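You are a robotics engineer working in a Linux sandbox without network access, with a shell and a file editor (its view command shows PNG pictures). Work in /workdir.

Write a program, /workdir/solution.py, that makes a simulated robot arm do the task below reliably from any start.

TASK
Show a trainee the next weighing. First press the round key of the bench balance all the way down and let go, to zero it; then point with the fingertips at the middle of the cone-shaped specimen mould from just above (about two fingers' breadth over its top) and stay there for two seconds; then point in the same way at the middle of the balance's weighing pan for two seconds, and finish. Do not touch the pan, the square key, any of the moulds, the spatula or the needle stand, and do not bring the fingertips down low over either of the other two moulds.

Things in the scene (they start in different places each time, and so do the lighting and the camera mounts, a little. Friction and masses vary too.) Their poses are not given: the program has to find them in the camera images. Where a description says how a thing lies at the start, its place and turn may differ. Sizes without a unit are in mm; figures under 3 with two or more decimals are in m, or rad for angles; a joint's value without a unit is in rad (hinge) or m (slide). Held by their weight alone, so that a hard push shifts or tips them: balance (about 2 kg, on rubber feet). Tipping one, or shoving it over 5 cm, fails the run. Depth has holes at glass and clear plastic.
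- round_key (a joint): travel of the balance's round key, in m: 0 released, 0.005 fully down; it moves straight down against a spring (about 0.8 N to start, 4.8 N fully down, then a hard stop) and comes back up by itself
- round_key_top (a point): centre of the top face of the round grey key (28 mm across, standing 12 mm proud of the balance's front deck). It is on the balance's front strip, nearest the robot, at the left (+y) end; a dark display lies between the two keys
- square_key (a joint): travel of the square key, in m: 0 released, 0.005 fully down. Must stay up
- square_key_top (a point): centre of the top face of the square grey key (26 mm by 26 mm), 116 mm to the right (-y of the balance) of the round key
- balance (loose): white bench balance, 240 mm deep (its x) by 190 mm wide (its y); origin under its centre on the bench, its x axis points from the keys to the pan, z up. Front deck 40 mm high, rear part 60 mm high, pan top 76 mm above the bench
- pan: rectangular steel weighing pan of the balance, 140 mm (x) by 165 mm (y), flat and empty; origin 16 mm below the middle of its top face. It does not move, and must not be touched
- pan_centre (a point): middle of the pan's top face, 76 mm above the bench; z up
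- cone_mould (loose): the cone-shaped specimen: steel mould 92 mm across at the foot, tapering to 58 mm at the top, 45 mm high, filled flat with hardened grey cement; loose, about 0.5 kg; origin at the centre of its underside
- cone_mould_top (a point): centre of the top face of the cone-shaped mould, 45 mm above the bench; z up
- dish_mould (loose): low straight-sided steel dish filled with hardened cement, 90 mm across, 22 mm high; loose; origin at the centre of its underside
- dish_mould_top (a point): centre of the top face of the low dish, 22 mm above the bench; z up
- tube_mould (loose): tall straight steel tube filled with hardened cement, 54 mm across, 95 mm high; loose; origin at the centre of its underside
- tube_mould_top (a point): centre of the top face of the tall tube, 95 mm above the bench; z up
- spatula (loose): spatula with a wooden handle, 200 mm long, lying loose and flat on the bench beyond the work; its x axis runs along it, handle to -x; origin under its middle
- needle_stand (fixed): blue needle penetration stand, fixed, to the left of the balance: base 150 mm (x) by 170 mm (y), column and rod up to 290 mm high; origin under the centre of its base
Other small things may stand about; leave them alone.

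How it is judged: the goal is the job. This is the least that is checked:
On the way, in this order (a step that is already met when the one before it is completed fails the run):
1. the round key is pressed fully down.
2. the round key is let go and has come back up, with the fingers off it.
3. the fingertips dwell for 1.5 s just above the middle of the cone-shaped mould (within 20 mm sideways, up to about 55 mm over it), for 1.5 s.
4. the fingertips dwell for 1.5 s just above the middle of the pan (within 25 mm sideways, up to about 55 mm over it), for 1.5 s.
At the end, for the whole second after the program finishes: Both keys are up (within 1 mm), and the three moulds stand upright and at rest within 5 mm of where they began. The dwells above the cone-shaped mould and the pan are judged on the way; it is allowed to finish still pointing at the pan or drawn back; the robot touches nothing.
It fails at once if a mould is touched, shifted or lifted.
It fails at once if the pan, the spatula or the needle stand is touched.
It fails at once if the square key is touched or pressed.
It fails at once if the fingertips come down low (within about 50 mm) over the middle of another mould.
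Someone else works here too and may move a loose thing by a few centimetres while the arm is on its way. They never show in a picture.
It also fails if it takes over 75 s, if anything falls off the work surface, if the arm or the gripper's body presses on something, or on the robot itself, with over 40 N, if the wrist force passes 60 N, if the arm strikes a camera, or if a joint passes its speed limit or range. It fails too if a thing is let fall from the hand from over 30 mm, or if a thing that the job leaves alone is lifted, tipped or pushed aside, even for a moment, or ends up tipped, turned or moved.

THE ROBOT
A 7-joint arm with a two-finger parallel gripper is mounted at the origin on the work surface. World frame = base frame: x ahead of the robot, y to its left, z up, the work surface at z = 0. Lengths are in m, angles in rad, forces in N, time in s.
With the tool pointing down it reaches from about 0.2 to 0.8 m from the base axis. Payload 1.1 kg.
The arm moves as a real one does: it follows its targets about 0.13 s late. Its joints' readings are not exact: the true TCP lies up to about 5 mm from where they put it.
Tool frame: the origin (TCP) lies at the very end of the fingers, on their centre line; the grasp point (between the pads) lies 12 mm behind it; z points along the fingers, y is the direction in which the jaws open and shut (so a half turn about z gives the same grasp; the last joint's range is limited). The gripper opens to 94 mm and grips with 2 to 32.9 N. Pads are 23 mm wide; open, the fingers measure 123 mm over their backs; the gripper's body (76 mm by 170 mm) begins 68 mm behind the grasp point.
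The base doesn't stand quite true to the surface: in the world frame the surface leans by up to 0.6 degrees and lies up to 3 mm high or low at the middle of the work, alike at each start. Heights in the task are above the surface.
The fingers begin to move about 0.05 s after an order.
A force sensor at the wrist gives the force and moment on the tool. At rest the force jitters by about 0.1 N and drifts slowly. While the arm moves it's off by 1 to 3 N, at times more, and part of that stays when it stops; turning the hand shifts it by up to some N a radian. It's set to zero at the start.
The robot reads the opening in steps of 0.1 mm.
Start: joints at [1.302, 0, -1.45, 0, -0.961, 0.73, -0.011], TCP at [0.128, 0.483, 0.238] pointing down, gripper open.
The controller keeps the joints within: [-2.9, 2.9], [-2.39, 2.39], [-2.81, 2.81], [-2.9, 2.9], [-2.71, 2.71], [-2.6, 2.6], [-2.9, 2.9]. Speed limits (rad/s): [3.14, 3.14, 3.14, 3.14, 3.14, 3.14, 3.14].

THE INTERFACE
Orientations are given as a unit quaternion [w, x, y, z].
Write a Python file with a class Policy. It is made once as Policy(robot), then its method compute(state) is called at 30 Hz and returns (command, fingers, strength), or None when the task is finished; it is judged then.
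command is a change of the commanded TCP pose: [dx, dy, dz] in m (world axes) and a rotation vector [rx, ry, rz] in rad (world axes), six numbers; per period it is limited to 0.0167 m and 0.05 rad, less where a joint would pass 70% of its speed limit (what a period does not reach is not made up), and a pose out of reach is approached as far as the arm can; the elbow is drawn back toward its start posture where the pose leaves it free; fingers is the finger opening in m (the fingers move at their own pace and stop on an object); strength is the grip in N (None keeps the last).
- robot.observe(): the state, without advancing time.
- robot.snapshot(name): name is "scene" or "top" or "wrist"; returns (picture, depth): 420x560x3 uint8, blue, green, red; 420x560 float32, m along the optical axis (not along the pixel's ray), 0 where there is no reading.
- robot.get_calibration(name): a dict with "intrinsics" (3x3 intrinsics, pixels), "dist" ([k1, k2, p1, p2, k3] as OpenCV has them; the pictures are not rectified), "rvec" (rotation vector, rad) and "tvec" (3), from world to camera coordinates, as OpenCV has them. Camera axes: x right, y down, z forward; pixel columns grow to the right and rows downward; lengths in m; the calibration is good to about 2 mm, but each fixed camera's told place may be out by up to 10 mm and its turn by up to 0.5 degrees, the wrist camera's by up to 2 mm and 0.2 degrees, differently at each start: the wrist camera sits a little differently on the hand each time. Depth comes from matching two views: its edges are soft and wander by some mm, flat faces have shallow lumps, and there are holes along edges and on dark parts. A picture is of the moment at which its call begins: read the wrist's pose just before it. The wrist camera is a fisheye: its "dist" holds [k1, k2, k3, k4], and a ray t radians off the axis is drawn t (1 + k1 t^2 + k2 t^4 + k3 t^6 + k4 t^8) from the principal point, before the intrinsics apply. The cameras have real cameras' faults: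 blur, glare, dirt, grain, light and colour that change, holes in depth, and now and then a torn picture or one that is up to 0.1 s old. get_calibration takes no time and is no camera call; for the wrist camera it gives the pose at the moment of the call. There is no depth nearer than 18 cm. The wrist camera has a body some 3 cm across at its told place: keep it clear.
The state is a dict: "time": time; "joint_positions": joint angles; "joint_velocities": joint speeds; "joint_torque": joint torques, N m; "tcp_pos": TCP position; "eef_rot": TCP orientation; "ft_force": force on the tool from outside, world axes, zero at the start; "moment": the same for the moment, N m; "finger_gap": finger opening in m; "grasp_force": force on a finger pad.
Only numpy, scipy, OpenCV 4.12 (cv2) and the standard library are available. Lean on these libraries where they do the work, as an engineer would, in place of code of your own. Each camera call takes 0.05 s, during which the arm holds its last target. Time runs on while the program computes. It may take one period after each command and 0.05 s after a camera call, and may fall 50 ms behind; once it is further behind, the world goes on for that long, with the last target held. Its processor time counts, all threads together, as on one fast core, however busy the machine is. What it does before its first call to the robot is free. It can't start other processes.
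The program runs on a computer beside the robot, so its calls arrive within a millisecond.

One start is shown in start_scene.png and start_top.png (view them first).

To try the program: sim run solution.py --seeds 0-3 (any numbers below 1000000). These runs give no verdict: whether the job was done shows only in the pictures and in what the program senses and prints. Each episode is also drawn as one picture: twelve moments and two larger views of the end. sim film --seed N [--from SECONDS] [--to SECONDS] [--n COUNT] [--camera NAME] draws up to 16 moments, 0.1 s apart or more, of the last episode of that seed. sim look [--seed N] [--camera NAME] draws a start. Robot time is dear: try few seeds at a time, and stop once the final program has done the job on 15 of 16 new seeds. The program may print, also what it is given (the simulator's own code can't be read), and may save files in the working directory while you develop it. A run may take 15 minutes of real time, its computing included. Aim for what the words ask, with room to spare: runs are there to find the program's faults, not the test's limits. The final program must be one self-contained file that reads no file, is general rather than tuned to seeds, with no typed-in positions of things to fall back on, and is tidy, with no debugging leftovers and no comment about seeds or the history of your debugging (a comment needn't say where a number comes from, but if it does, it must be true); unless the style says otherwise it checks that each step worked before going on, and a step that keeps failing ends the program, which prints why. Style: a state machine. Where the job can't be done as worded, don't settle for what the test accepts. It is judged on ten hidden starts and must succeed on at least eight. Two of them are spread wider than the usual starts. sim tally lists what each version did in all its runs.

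View /workdir/start_scene.png

View /workdir/start_top.png

```bash
cd /workdir; ls -la; sim --help; sim run --help; sim look --help; sim film --help; nproc; python3 -c "import cv2,scipy,numpy;print(cv2.__version__,scipy.__version__,numpy.__version__)"
```

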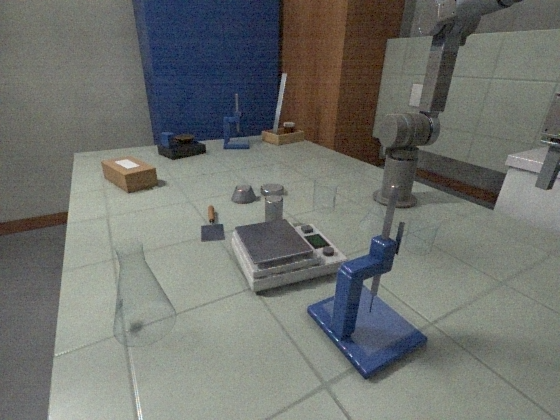

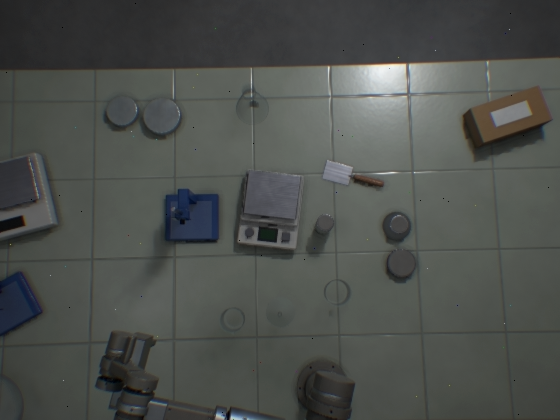

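```text
total 616
drwxr-xr-x  3 agent agent   4096 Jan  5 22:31 .
drwxr-xr-x 23 root  root    4096 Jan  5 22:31 ..
drwxr-xr-x  2 agent agent   4096 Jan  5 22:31 pics
-rw-r--r--  1 agent agent 400670 Jan  1  1970 start_scene.png
-rw-r--r--  1 agent agent 214888 Jan  1  1970 start_top.png
usage: sim [-h] {run,look,film,tally} ...

positional arguments:
  {run,look,film,tally}

options:
  -h, --help            show this help message and exit
usage: sim run [-h] [--seeds SEEDS] [--film] program

positional arguments:
  program

options:
  -h, --help     show this help message and exit
  --seeds SEEDS
  --film
usage: sim look [-h] [--seed SEED] [--camera CAMERA]

options:
  -h, --help       show this help message and exit
  --seed SEED
  --camera CAMERA
usage: sim film [-h] [--seed SEED] [--from START] [--to STOP] [--n N]
                [--camera CAMERA]

options:
  -h, --help       show this help message and exit
  --seed SEED
  --from START
  --to STOP
  --n N
  --camera CAMERA
4
4.12.0 1.16.1 2.3.5
```

```bash
cd /workdir; for s in 1 2 3 4 5 6; do sim look --seed $s --camera top; done; sim look --seed 1 --camera wrist; sim look --seed 1; ls pics; sim tally
```

```text
picture: /workdir/pics/look_1.png
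picture: /workdir/pics/look_2.png
picture: /workdir/pics/look_3.png
picture: /workdir/pics/look_4.png
picture: /workdir/pics/look_5.png
picture: /workdir/pics/look_6.png
picture: /workdir/pics/look_7.png
picture: /workdir/pics/look_8.png
look_1.png
look_2.png
look_3.png
look_4.png
look_5.png
look_6.png
look_7.png
look_8.png
no runs yet
```

```bash
cd /workdir; python3 -c "
import cv2,numpy as np
I=[cv2.imread(f'pics/look_{i}.png') for i in range(1,9)]
print([i.shape for i in I])
I=[cv2.resize(i,(560,420)) for i in I]+[np.zeros((420,560,3),np.uint8)]
cv2.imwrite('m.png',np.vstack([np.hstack(I[k:k+3]) for k in (0,3,6)]))"
```

View /workdir/m.png

```text
[(420, 560, 3), (420, 560, 3), (420, 560, 3), (420, 560, 3), (420, 560, 3), (420, 560, 3), (420, 560, 3), (420, 560, 3)]
```

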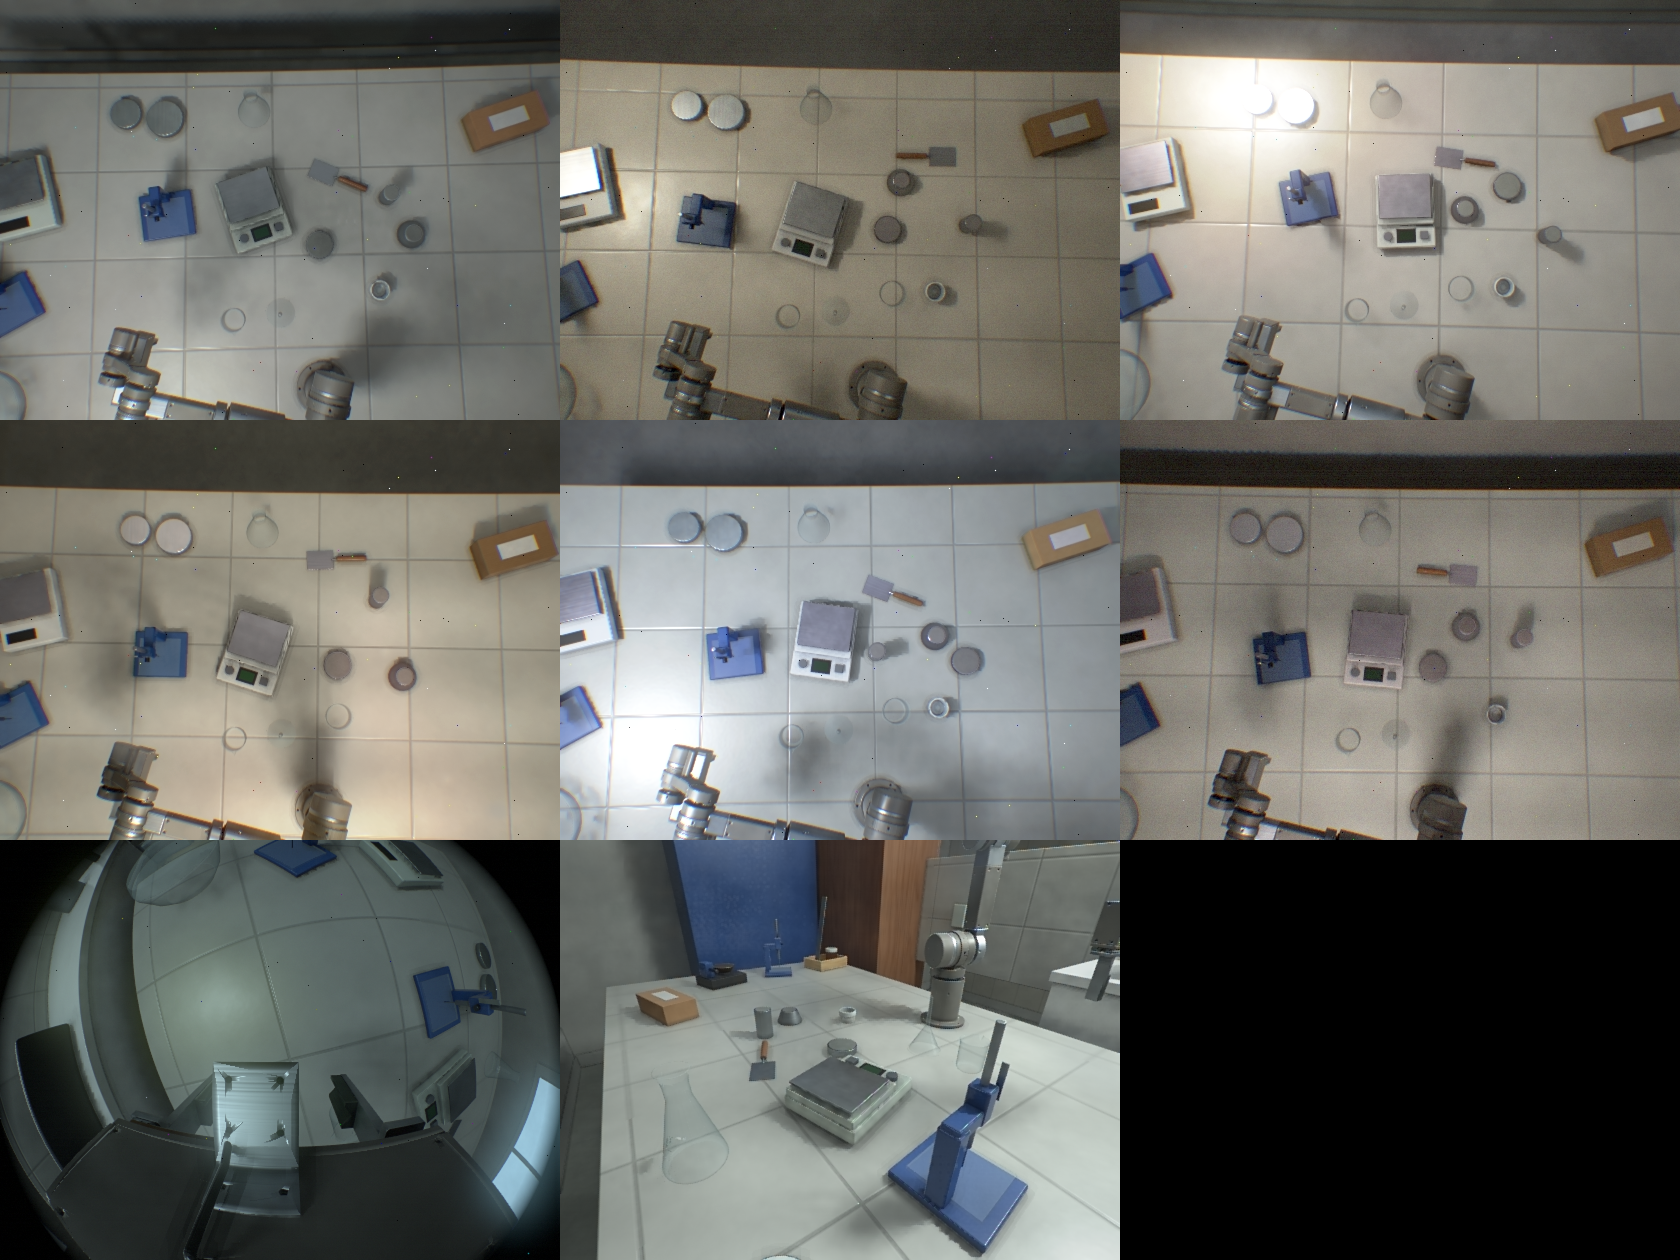

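```bash
cd /workdir; mkdir -p data; cat > probe0.py <<'E'
import numpy as np, pickle, time, os
class Policy:
    def __init__(s, robot): s.r=robot
    def compute(s, st):
        out={'state':st,'shots':[]}
        for n in ['top','top','top','top','scene','scene','wrist']:
            c=s.r.get_calibration(n); im,d=s.r.snapshot(n); out['shots'].append((n,c,im,d))
        k=len([f for f in os.listdir('/workdir/data') if f.startswith('s')])
        pickle.dump(out,open(f'/workdir/data/s{time.time():.3f}.pkl','wb'))
        print(st)
        for n in ['top','scene','wrist']: print(n,s.r.get_calibration(n))
        return None
E
sim run probe0.py --seeds 1-3; ls data
```

```text
seed 1: ran (1.65 s)
  peaks (forces smoothed over 0.04 s; joint_speed as a share of its limit): {'wrist_N': 0.02, 'joint_speed': 0.0}
  printed:
    {'time': 0.0, 'joint_positions': array([ 1.30149883e+00,  9.84671020e-04, -1.45152676e+00,  7.10737310e-05,
           -9.61316983e-01,  7.29622650e-01, -1.05089307e-02]), 'joint_velocities': array([-0.00168952, -0.00024024,  0.00236625,  0.00171642,  0.00037292,
            0.0010912 ,  0.00091328]), 'joint_torque': array([ 1.02934689e-01, -1.55357633e+01,  1.58198603e+01, -4.10431450e-01,
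            1.39568767e+00, -2.27664740e-02,  4.34596959e-03]), 'tcp_pos': array([0.12780036, 0.48291786, 0.23767023]), 'eef_rot': array([-7.63480014e-04, -6.09958148e-01,  7.92433084e-01, -5.30820164e-04]), 'ft_force': array([0., 0., 0.]), 'moment': array([ 0.00667001, -0.01526067,  0.00451503]), 'grasp_force': 0.0, 'finger_gap': 0.09396}
    top {'intrinsics': array([[525.4375,   0.    , 290.525 ],
           [  0.    , 525.4375, 213.35  ],
           [  0.    ,   0.    ,   1.    ]]), 'dist': array([0.0734, 0.    , 0.    , 0.    , 0.    ]), 'rvec': array([ 2.12997427, -2.17256637,  0.15065082]), 'tvec': array([0.11524867, 0.53808961, 1.66423065])}
    scene {'intrinsics': array([[305.08333333,   0.        , 279.79166667],
           [  0.        , 305.08333333, 209.79166667],
           [  0.        ,   0.        ,   1.        ]]), 'dist': array([0., 0., 0., 0., 0.]), 'rvec': array([ 0.71553366,  2.35728414, -1.4208523 ]), 'tvec': array([ 0.3845443 , -0.12282183,  1.13842357])}
    wrist {'intrinsics': array([[187.18875,   0.     , 289.62375],
           [  0.     , 187.52125, 213.0175 ],
           [  0.     ,   0.     ,   1.     ]]), 'dist': array([-0.01835, -0.00654,  0.00138, -0.0001 ]), 'rvec': array([-2.85302231,  0.37216867,  0.04970769]), 'tvec': array([-0.00912364,  0.44742222,  0.52633629])}
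seed 2: ran (1.65 s)
  peaks (forces smoothed over 0.04 s; joint_speed as a share of its limit): {'wrist_N': 0.02, 'joint_speed': 0.0}
  printed:
    {'time': 0.0, 'joint_positions': array([ 1.30152803e+00,  9.85413421e-04, -1.45151281e+00,  9.06408700e-05,
           -9.61340581e-01,  7.29640051e-01, -1.04944758e-02]), 'joint_velocities': array([ 0.00117414,  0.00053326,  0.0014349 , -0.00137404,  0.0001336 ,
            0.00010201,  0.00031402]), 'joint_torque': array([ 1.02191265e-01, -1.55402399e+01,  1.58125711e+01, -4.16290278e-01,
            1.39267935e+00, -2.43086171e-02, -8.53011999e-04]), 'tcp_pos': array([0.12777622, 0.48291436, 0.23767481]), 'eef_rot': array([-7.80412172e-04, -6.09964903e-01,  7.92427868e-01, -5.31437190e-04]), 'ft_force': array([0., 0., 0.]), 'moment': array([ 0.00167982,  0.00876372, -0.00477305]), 'grasp_force': 0.0, 'finger_gap': 0.09396}
    top {'intrinsics': array([[525.4375,   0.    , 290.525 ],
           [  0.    , 525.4375, 213.35  ],
           [  0.    ,   0.    ,   1.    ]]), 'dist': array([0.0734, 0.    , 0.    , 0.    , 0.    ]), 'rvec': array([ 2.17910561, -2.14538669,  0.17625076]), 'tvec': array([0.07529349, 0.55741547, 1.67412348])}
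    scene {'intrinsics': array([[305.08333333,   0.        , 279.79166667],
           [  0.        , 305.08333333, 209.79166667],
           [  0.        ,   0.        ,   1.        ]]), 'dist': array([0., 0., 0., 0., 0.]), 'rvec': array([ 0.72009922,  2.38189565, -1.44602069]), 'tvec': array([ 0.41317527, -0.12600438,  1.16562687])}
    wrist {'intrinsics': array([[187.18875,   0.     , 289.62375],
           [  0.     , 187.52125, 213.0175 ],
           [  0.     ,   0.     ,   1.     ]]), 'dist': array([-0.01835, -0.00654,  0.00138, -0.0001 ]), 'rvec': array([-2.85302231,  0.37216867,  0.04970769]), 'tvec': array([-0.00912509,  0.44742154,  0.52633714])}
seed 3: ran (1.65 s)
  peaks (forces smoothed over 0.04 s; joint_speed as a share of its limit): {'wrist_N': 0.02, 'joint_speed': 0.0}
  printed:
    {'time': 0.0, 'joint_positions': array([ 1.30150699e+00,  9.81510757e-04, -1.45153448e+00,  8.81759836e-05,
           -9.61287791e-01,  7.29611221e-01, -1.04876364e-02]), 'joint_velocities': array([ 1.62191703e-04,  9.15874162e-04, -1.09477271e-04, -9.22663116e-04,
           -8.05634130e-04, -1.55993085e-03,  6.12015281e-05]), 'joint_torque': array([ 1.07142783e-01, -1.55381572e+01,  1.58151174e+01, -4.20744293e-01,
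            1.39255256e+00, -2.14778318e-02,  5.36383909e-03]), 'tcp_pos': array([0.12779314, 0.48293249, 0.23767022]), 'eef_rot': array([-7.54175018e-04, -6.09953758e-01,  7.92436484e-01, -5.13200077e-04]), 'ft_force': array([0., 0., 0.]), 'moment': array([-0.00443918, -0.00617126, -0.00943693]), 'grasp_force': 0.0, 'finger_gap': 0.09396}
    top {'intrinsics': array([[525.4375,   0.    , 290.525 ],
           [  0.    , 525.4375, 213.35  ],
           [  0.    ,   0.    ,   1.    ]]), 'dist': array([0.0734, 0.    , 0.    , 0.    , 0.    ]), 'rvec': array([ 2.19172772, -2.14005645,  0.12893099]), 'tvec': array([0.08910341, 0.53031012, 1.68381441])}
    scene {'intrinsics': array([[305.08333333,   0.        , 279.79166667],
           [  0.        , 305.08333333, 209.79166667],
           [  0.        ,   0.        ,   1.        ]]), 'dist': array([0., 0., 0., 0., 0.]), 'rvec': array([ 0.7138884 ,  2.3798526 , -1.42928369]), 'tvec': array([ 0.41149562, -0.12141614,  1.1590894 ])}
    wrist {'intrinsics': array([[187.18875,   0.     , 289.62375],
           [  0.     , 187.52125, 213.0175 ],
           [  0.     ,   0.     ,   1.     ]]), 'dist': array([-0.01835, -0.00654,  0.00138, -0.0001 ]), 'rvec': array([-2.85302231,  0.37216867,  0.04970769]), 'tvec': array([-0.00912431,  0.44742215,  0.5263361 ])}
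3 run
s1799188598.700.pkl
s1799188598.787.pkl
s1799188598.846.pkl
```

```bash
cd /workdir; cat > lib.py <<'E'
import numpy as np, cv2, pickle, glob
from scipy.spatial.transform import Rotation as Rot
_r={}
def rays(n,c):
    if n not in _r:
        uv=np.stack(np.meshgrid(np.arange(560.),np.arange(420.)),-1).reshape(-1,1,2)
        K=c['intrinsics']
        if n=='wrist':
            p=(uv[:,0]-K[:2,2])/[K[0,0],K[1,1]]; rd=np.hypot(*p.T)
            t=np.linspace(0,1.55,500);k=c['dist'];td=t*(1+k[0]*t**2+k[1]*t**4+k[2]*t**6+k[3]*t**8)
            th=np.interp(rd,td,t); p=p*(np.tan(th)/np.maximum(rd,1e-9))[:,None]
        else: p=cv2.undistortPoints(uv,K,c['dist'])[:,0]
        _r[n]=np.c_[p,np.ones(len(p))].reshape(420,560,3)
    return _r[n]
def cloud(n,c,d):
    R=cv2.Rodrigues(c['rvec'])[0]
    P=(rays(n,c)*d[...,None]-c['tvec'])@R
    P[d<=0]=np.nan
    return P
def col(z,lo,hi):
    v=cv2.applyColorMap(np.clip(np.nan_to_num((z-lo)/(hi-lo))*255,0,255).astype(np.uint8),cv2.COLORMAP_TURBO); v[np.isnan(z)]=0; return v
E
python3 -c "
from lib import *
rows=[]
for f in sorted(glob.glob('data/s*')):
    D=pickle.load(open(f,'rb')); S=D['shots']
    for n,c,im,d in S[3:]:
        R=cv2.Rodrigues(c['rvec'])[0]; print(n,-R.T@c['tvec'],R[2])
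    st=D['state'];Rt=Rot.from_quat(st['eef_rot'],scalar_first=True).as_matrix()
    print(Rt.round(3), Rt.T@(-R.T@c['tvec']-st['tcp_pos']), (Rt.T@R.T).round(3))
    Z=[cloud(n,c,d)[...,2] for n,c,im,d in S[:4]]
    print('temporal',np.nanstd((Z[0]-Z[1])[100:150,300:450]),'spatial',np.nanstd(Z[0][100:150,300:450]),np.nanmean(Z[0][100:150,300:450]))
    cr=lambda a:cv2.resize(a[130:350,110:470],None,fx=2,fy=2,interpolation=cv2.INTER_NEAREST)
    rows.append(np.hstack([cr(S[0][2]),cr(col(Z[0],-.02,.12)),cv2.resize(col(cloud(*[S[4][i] for i in (0,1,3)])[...,2],-.02,.12),(586,440))]))
cv2.imwrite('m.png',np.vstack(rows))
"
```

View /workdir/m.png

```text
top [0.3347982  0.10962565 1.73213498] [ 0.11277579 -0.00460935 -0.99360977]
scene [0.92272249 0.68787933 0.45051527] [-0.46931969 -0.74473824 -0.47445124]
scene [0.92272249 0.68787933 0.45051527] [-0.46931969 -0.74473824 -0.47445124]
wrist [0.15503482 0.54871876 0.39009154] [-0.0674038  -0.25429293 -0.96477553]
[[-0.256 -0.967 -0.001]
 [-0.967  0.256 -0.002]
 [ 0.002  0.    -1.   ]] [-0.07028934 -0.00948276 -0.15255061] [[ 0.001  0.965  0.261]
 [-1.     0.001 -0.   ]
 [-0.    -0.261  0.965]]
temporal 0.006983850363232331 spatial 0.005484551806422251 0.006010096891104088
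top [0.32223494 0.12617339 1.73185318] [ 0.13670361 -0.02465811 -0.99030505]
scene [0.92220663 0.70240273 0.44882318] [-0.46271346 -0.75210296 -0.46929457]
scene [0.92220663 0.70240273 0.44882318] [-0.46271346 -0.75210296 -0.46929457]
wrist [0.15503549 0.54871825 0.3900927 ] [-0.0674038  -0.25429293 -0.96477553]
[[-0.256 -0.967 -0.001]
 [-0.967  0.256 -0.002]
 [ 0.002  0.    -1.   ]] [-0.07030088 -0.00949677 -0.15255174] [[ 0.001  0.965  0.261]
 [-1.     0.001 -0.   ]
 [-0.    -0.261  0.965]]
temporal 0.006997018483193076 spatial 0.00553455251429702 0.012784563121197594
top [0.30735598 0.11104733 1.72211705] [ 0.1369099  -0.00380534 -0.99057619]
scene [0.90884372 0.67257239 0.42499083] [-0.48903623 -0.73624295 -0.46774981]
scene [0.90884372 0.67257239 0.42499083] [-0.48903623 -0.73624295 -0.46774981]
wrist [0.1550342  0.54871905 0.39009171] [-0.0674038  -0.25429293 -0.96477553]
[[-0.256 -0.967 -0.001]
 [-0.967  0.256 -0.002]
 [ 0.002  0.    -1.   ]] [-0.07029612 -0.00947466 -0.15255318] [[ 0.001  0.965  0.261]
 [-1.     0.001 -0.   ]
 [-0.    -0.261  0.965]]
temporal 0.007208177163708931 spatial 0.005363509279411655 -0.006030348021285513
```

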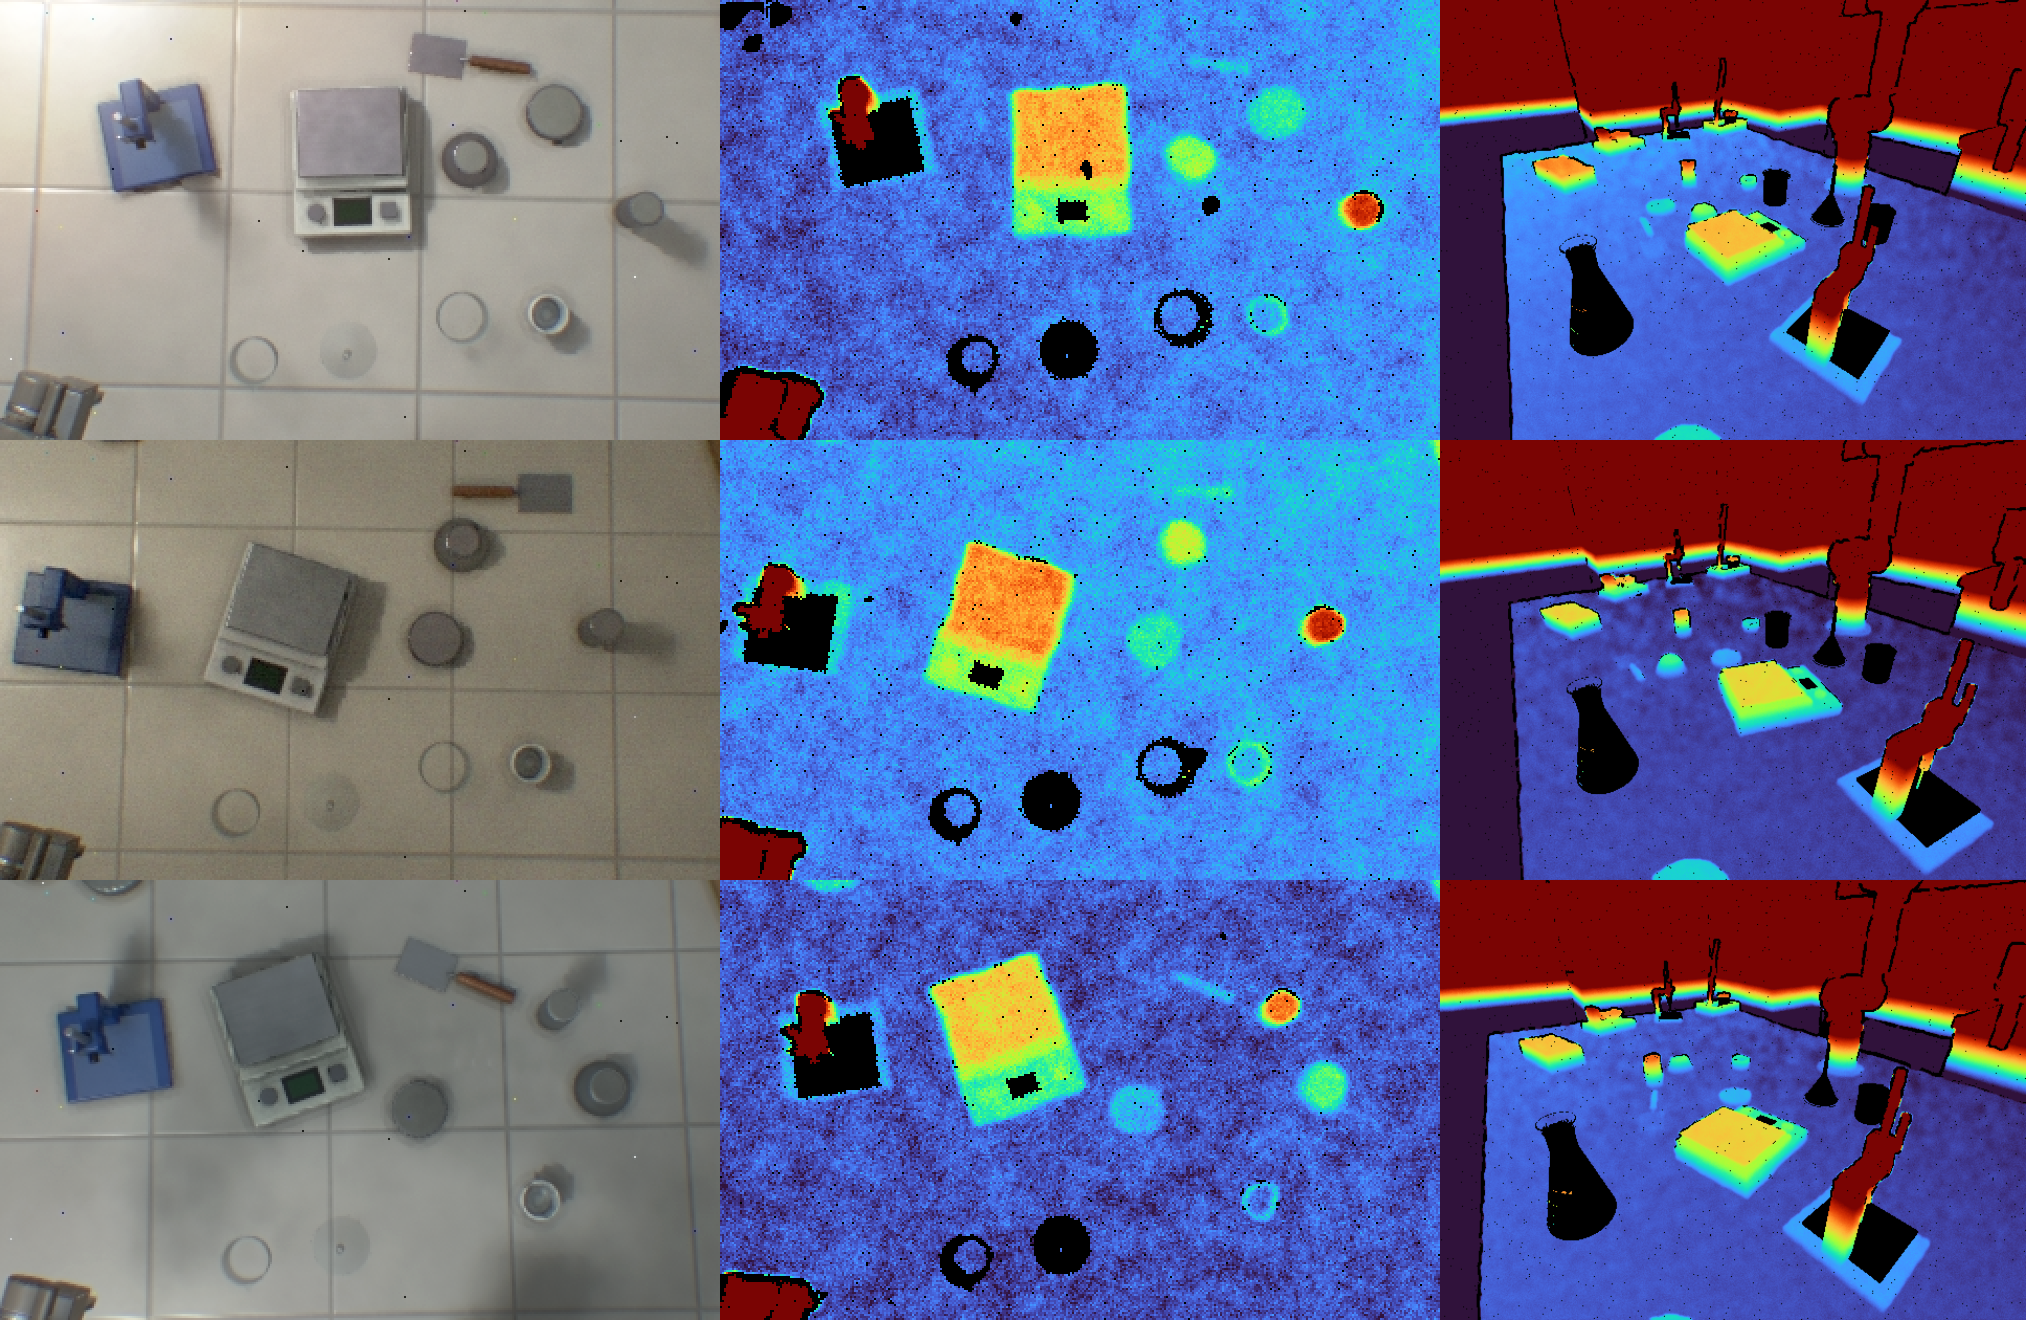

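```bash
cd /workdir; cat >> lib.py <<'E'
def level(P):
    P=P.reshape(-1,3);P=P[np.isfinite(P[:,2])]
    Q=P[(np.hypot(P[:,0],P[:,1])<.85)&(P[:,0]>.1)&(abs(P[:,2])<.04)][::7]
    A=np.c_[Q[:,:2],np.ones(len(Q))];w=np.array([0,0,np.median(Q[:,2])])
    for t in(.02,.012,.008,.008):
        k=abs(Q[:,2]-A@w)<t; w=np.linalg.lstsq(A[k],Q[k,2],rcond=None)[0]
    P=P.copy();P[:,2]-=P[:,:2]@w[:2]+w[2]
    return P,w
def grid(P,o,n,c):
    ij=np.floor((P[:,:2]-o)/c).astype(int);k=((ij>=0)&(ij<n)).all(1);f=ij[k,0]*n[1]+ij[k,1]
    N=np.bincount(f,minlength=n[0]*n[1]);S=np.bincount(f,P[k,2],n[0]*n[1])
    return (S/np.where(N>0,N,np.nan)).reshape(n).astype(np.float32)
def rough(P):
    o=np.array([.15,-.6]);H=grid(P,o,(130,240),.005)
    H=cv2.medianBlur(np.nan_to_num(H),3)
    n,L,S,C=cv2.connectedComponentsWithStats(((H>.028)&(H<.11)).astype(np.uint8))
    out={}
    for i in range(1,n):
        ij=np.argwhere(L==i);xy=o+(ij+.5)*.005;h=H[L==i];a=len(h)*25e-6
        if .035<a<.055:
            (cx,cy),(w,l),ang=cv2.minAreaRect((xy*1000).astype(np.float32));ang=(ang+45)%90-45
            out['bal']=(cx/1e3,cy/1e3,np.radians(ang))
        elif .0025<a<.006 and .038<np.percentile(h,80)<.055: out['cone']=xy.mean(0)
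    return out
E
python3 -c "
from lib import *
for f in sorted(glob.glob('data/s*')):
    S=pickle.load(open(f,'rb'))['shots']
    P,w=level(np.stack([cloud(n,c,d) for n,c,im,d in S[:4]]));print(w,rough(P))
    T=P[(P[:,2]>.12)&(P[:,0]>.3)&(abs(P[:,1])<.6)];print(T.min(0),T.max(0))
    P,w=level(np.stack([cloud(n,c,d) for n,c,im,d in S[4:6]]));print(' scene',w)
    T=P[(P[:,2]>.12)&(P[:,0]>.3)&(P[:,0]<.8)&(abs(P[:,1])<.6)];print(T.min(0),T.max(0))
    P,w=level(np.stack([cloud(n,c,d) for n,c,im,d in S[6:]]));print(' wrist',w)
"
cat > probe1.py <<'E'
import sys,time; sys.path.insert(0,'/workdir')
from lib import *
class Policy:
    def __init__(s, robot): s.r=robot; s.g=s.run(); s.shots=[]; s.log=[]
    def compute(s, st):
        s.st=st; s.log.append(st)
        c=next(s.g,None)
        if c is None:
            pickle.dump({'shots':s.shots,'log':s.log},open(f'/workdir/data/w{time.time():.3f}.pkl','wb')); return None
        return c,0.0,10
    def shot(s,n,tag):
        c=s.r.get_calibration(n); st=s.r.observe(); im,d=s.r.snapshot(n); s.shots.append((n,c,im,d,tag,st)); return cloud(n,c,d)
    def move(s,p,yaw,v=.25):
        R=Rot.from_euler('z',yaw)*Rot.from_euler('y',np.pi)
        dp=np.array(p)-s.p; dr=(R*s.R.inv()).as_rotvec()
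        n=int(30*max(.5,1.5*np.linalg.norm(dp)/v,1.5*np.linalg.norm(dr)/.8))
        u=np.linspace(0,1,n+1);u=np.diff(u*u*(3-2*u))
        for k in u: yield np.r_[dp,dr]*k
        s.p=np.array(p);s.R=R
        for k in range(14): yield np.zeros(6)
        print(round(s.st['time'],2),s.p.round(3),(s.st['tcp_pos']-s.p).round(4),s.st['joint_positions'].round(2),s.st['ft_force'].round(2))
    def run(s):
        s.p=s.st['tcp_pos'].copy(); s.R=Rot.from_quat(s.st['eef_rot'],scalar_first=True)
        P,w=level(np.stack([s.shot('top','start') for i in range(3)])); o=rough(P); print(o)
        x,y,a=o['bal'];M=np.array([[np.cos(a),-np.sin(a)],[np.sin(a),np.cos(a)]]);key=M@[-.085,.058]+[x,y];pan=M@[.04,0]+[x,y]
        yield from s.move([*s.p[:2],.33],1.3)
        yield from s.move([*key,.33],0)
        for nm,t,zs in(('key',key,(.22,.16,.13,.10)),('cone',o['cone'],(.2,.15,.12,.08)),('pan',pan,(.2,.15,.11))):
            yield from s.move([*s.p[:2],.2],0)
            for z in zs:
                yield from s.move([*t,z],0)
                s.shot('wrist',f'{nm}{z}');s.shot('wrist',f'{nm}{z}')
            s.shot('scene',nm);s.shot('top',nm)
E
sim run probe1.py --seeds 2
```

```text
[ 0.0044171  -0.01388174  0.00033814] {'bal': (0.5415482177734375, 0.11832487487792968, np.float64(0.07130746144503823)), 'cone': array([ 0.54972561, -0.07643293])}
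[0.53226369 0.41845569 0.12000963] [0.64717119 0.48619892 0.29446517]
 scene [ 0.00823924 -0.01167145 -0.00679493]
[0.37790014 0.31931752 0.12000294] [0.6439524  0.48630133 0.28995261]
 wrist [ 0.0029687  -0.01496021 -0.00100959]
[ 0.01010263 -0.00670239  0.00260886] {'bal': (0.5251867065429687, 0.2119501953125, np.float64(-0.26060243004721334)), 'cone': array([ 0.66599673, -0.08096405])}
[0.48441045 0.52834645 0.12008738] [0.59888696 0.5945369  0.28389119]
 scene [ 0.00633564 -0.000413   -0.01466942]
[0.31551718 0.48170795 0.12013211] [0.58199026 0.57497207 0.29041864]
 wrist [ 0.00637798 -0.01475672 -0.00246153]
[ 0.00348033 -0.00099023 -0.00856595] {'bal': (0.5625, 0.2275, np.float64(0.3217505061777093)), 'cone': array([ 0.47011905, -0.28699405])}
[0.50737162 0.48739694 0.12012594] [0.62338376 0.5478026  0.29347506]
 scene [ 0.00804024 -0.00413251 -0.01180444]
[0.30708513 0.38236424 0.12002965] [0.63174177 0.51870926 0.28935376]
 wrist [ 0.00388518 -0.01538343 -0.00424551]
seed 2: ran (24.22 s)
  peaks (forces smoothed over 0.04 s; joint_speed as a share of its limit): {'wrist_N': 1.36, 'joint_speed': 0.17}; upsets: ['balance was moved 19 mm at 6.9 s']
  printed:
    {'bal': (0.5234906005859375, 0.2147169647216797, np.float64(-0.2782996681230079)), 'cone': array([ 0.66552548, -0.08132166])}
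    1.15 [0.128 0.483 0.33 ] [0.0001 0.0002 0.0003] [ 1.3   0.01 -1.25  0.   -1.    0.88  0.  ] [-0.18 -0.68  0.63]
    4.05 [0.458 0.294 0.33 ] [0.0002 0.0003 0.0009] [ 0.56  0.13 -1.13 -0.   -0.94  0.93  0.56] [-1.53 -0.96  0.35]
    5.28 [0.458 0.294 0.2  ] [0.0007 0.0006 0.0017] [ 0.56  0.13 -1.4  -0.   -0.89  0.72  0.56] [-1.57 -0.97  0.34]
    6.25 [0.458 0.294 0.22 ] [0.0002 0.0003 0.0003] [ 0.56  0.13 -1.37 -0.   -0.9   0.75  0.56] [-1.11 -1.09 -0.18]
    7.32 [0.458 0.294 0.16 ] [0.0003 0.0004 0.0013] [ 0.56  0.15 -1.47 -0.   -0.87  0.66  0.56] [-2.19 -1.03  0.07]
    8.38 [0.458 0.294 0.13 ] [0.0002 0.0003 0.0005] [ 0.56  0.17 -1.51 -0.   -0.85  0.62  0.56] [-1.66 -0.97  0.35]
    9.45 [0.458 0.294 0.1  ] [0.0001 0.0003 0.0005] [ 0.56  0.19 -1.55 -0.   -0.83  0.58  0.56] [-1.68 -1.   -0.25]
    10.72 [0.458 0.294 0.2  ] [-0.0002  0.     -0.0006] [ 0.56  0.13 -1.4  -0.   -0.89  0.71  0.56] [-1.29 -0.73 -0.3 ]
    13.75 [ 0.666 -0.081  0.2  ] [ 0.     -0.0001  0.0011] [-0.13  0.49 -0.99 -0.   -0.76  0.9  -0.13] [-1.54 -0.82 -0.01]
    14.82 [ 0.666 -0.081  0.15 ] [0.0004 0.0003 0.0005] [-0.13  0.51 -1.07  0.   -0.74  0.82 -0.13] [-1.41 -0.75 -0.04]
    15.88 [ 0.666 -0.081  0.12 ] [0.0001 0.0003 0.0005] [-0.13  0.53 -1.11  0.   -0.72  0.78 -0.13] [-1.51 -0.56  0.04]
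    16.95 [ 0.666 -0.081  0.08 ] [0.0001 0.0004 0.0002] [-0.13  0.56 -1.16  0.   -0.7   0.73 -0.13] [-1.53 -1.14 -0.12]
    18.32 [ 0.666 -0.081  0.2  ] [-0.0002  0.0004 -0.0001] [-0.13  0.5  -0.99  0.   -0.76  0.89 -0.13] [-0.98 -0.62  0.24]
    20.58 [0.562 0.204 0.2  ] [-0.      0.0009  0.0011] [ 0.34  0.28 -1.24  0.   -0.84  0.78  0.34] [-1.43 -0.94 -0.26]
    21.65 [0.562 0.204 0.15 ] [-0.0002  0.0009  0.0009] [ 0.34  0.3  -1.32  0.   -0.81  0.71  0.34] [-1.47 -1.02 -0.04]
    22.72 [0.562 0.204 0.11 ] [0.0001 0.0005 0.0004] [ 0.34  0.33 -1.37 -0.   -0.79  0.65  0.34] [-1.46 -1.28 -0.28]
seed 2 drawn, picture: /workdir/pics/film_4_2.png
1 run
```

View /workdir/pics/film_4_2.png

```bash
cd /workdir; python3 -c "
from lib import *
S=pickle.load(open(sorted(glob.glob('data/w*'))[-1],'rb'))['shots']
W={s[4]:s for s in S if s[0]=='wrist'}
for nm,ks in (('m',['key0.22','key0.16','key0.13','key0.1']),('m2',['cone0.2','cone0.12','cone0.08','pan0.11'])):
  cv2.imwrite(nm+'.png',np.hstack([np.vstack([W[k][2],col(cloud('wrist',W[k][1],W[k][3])[...,2],-.02,.12)])[:,30:530] for k in ks]))
"
```

View /workdir/m.png

View /workdir/m2.png

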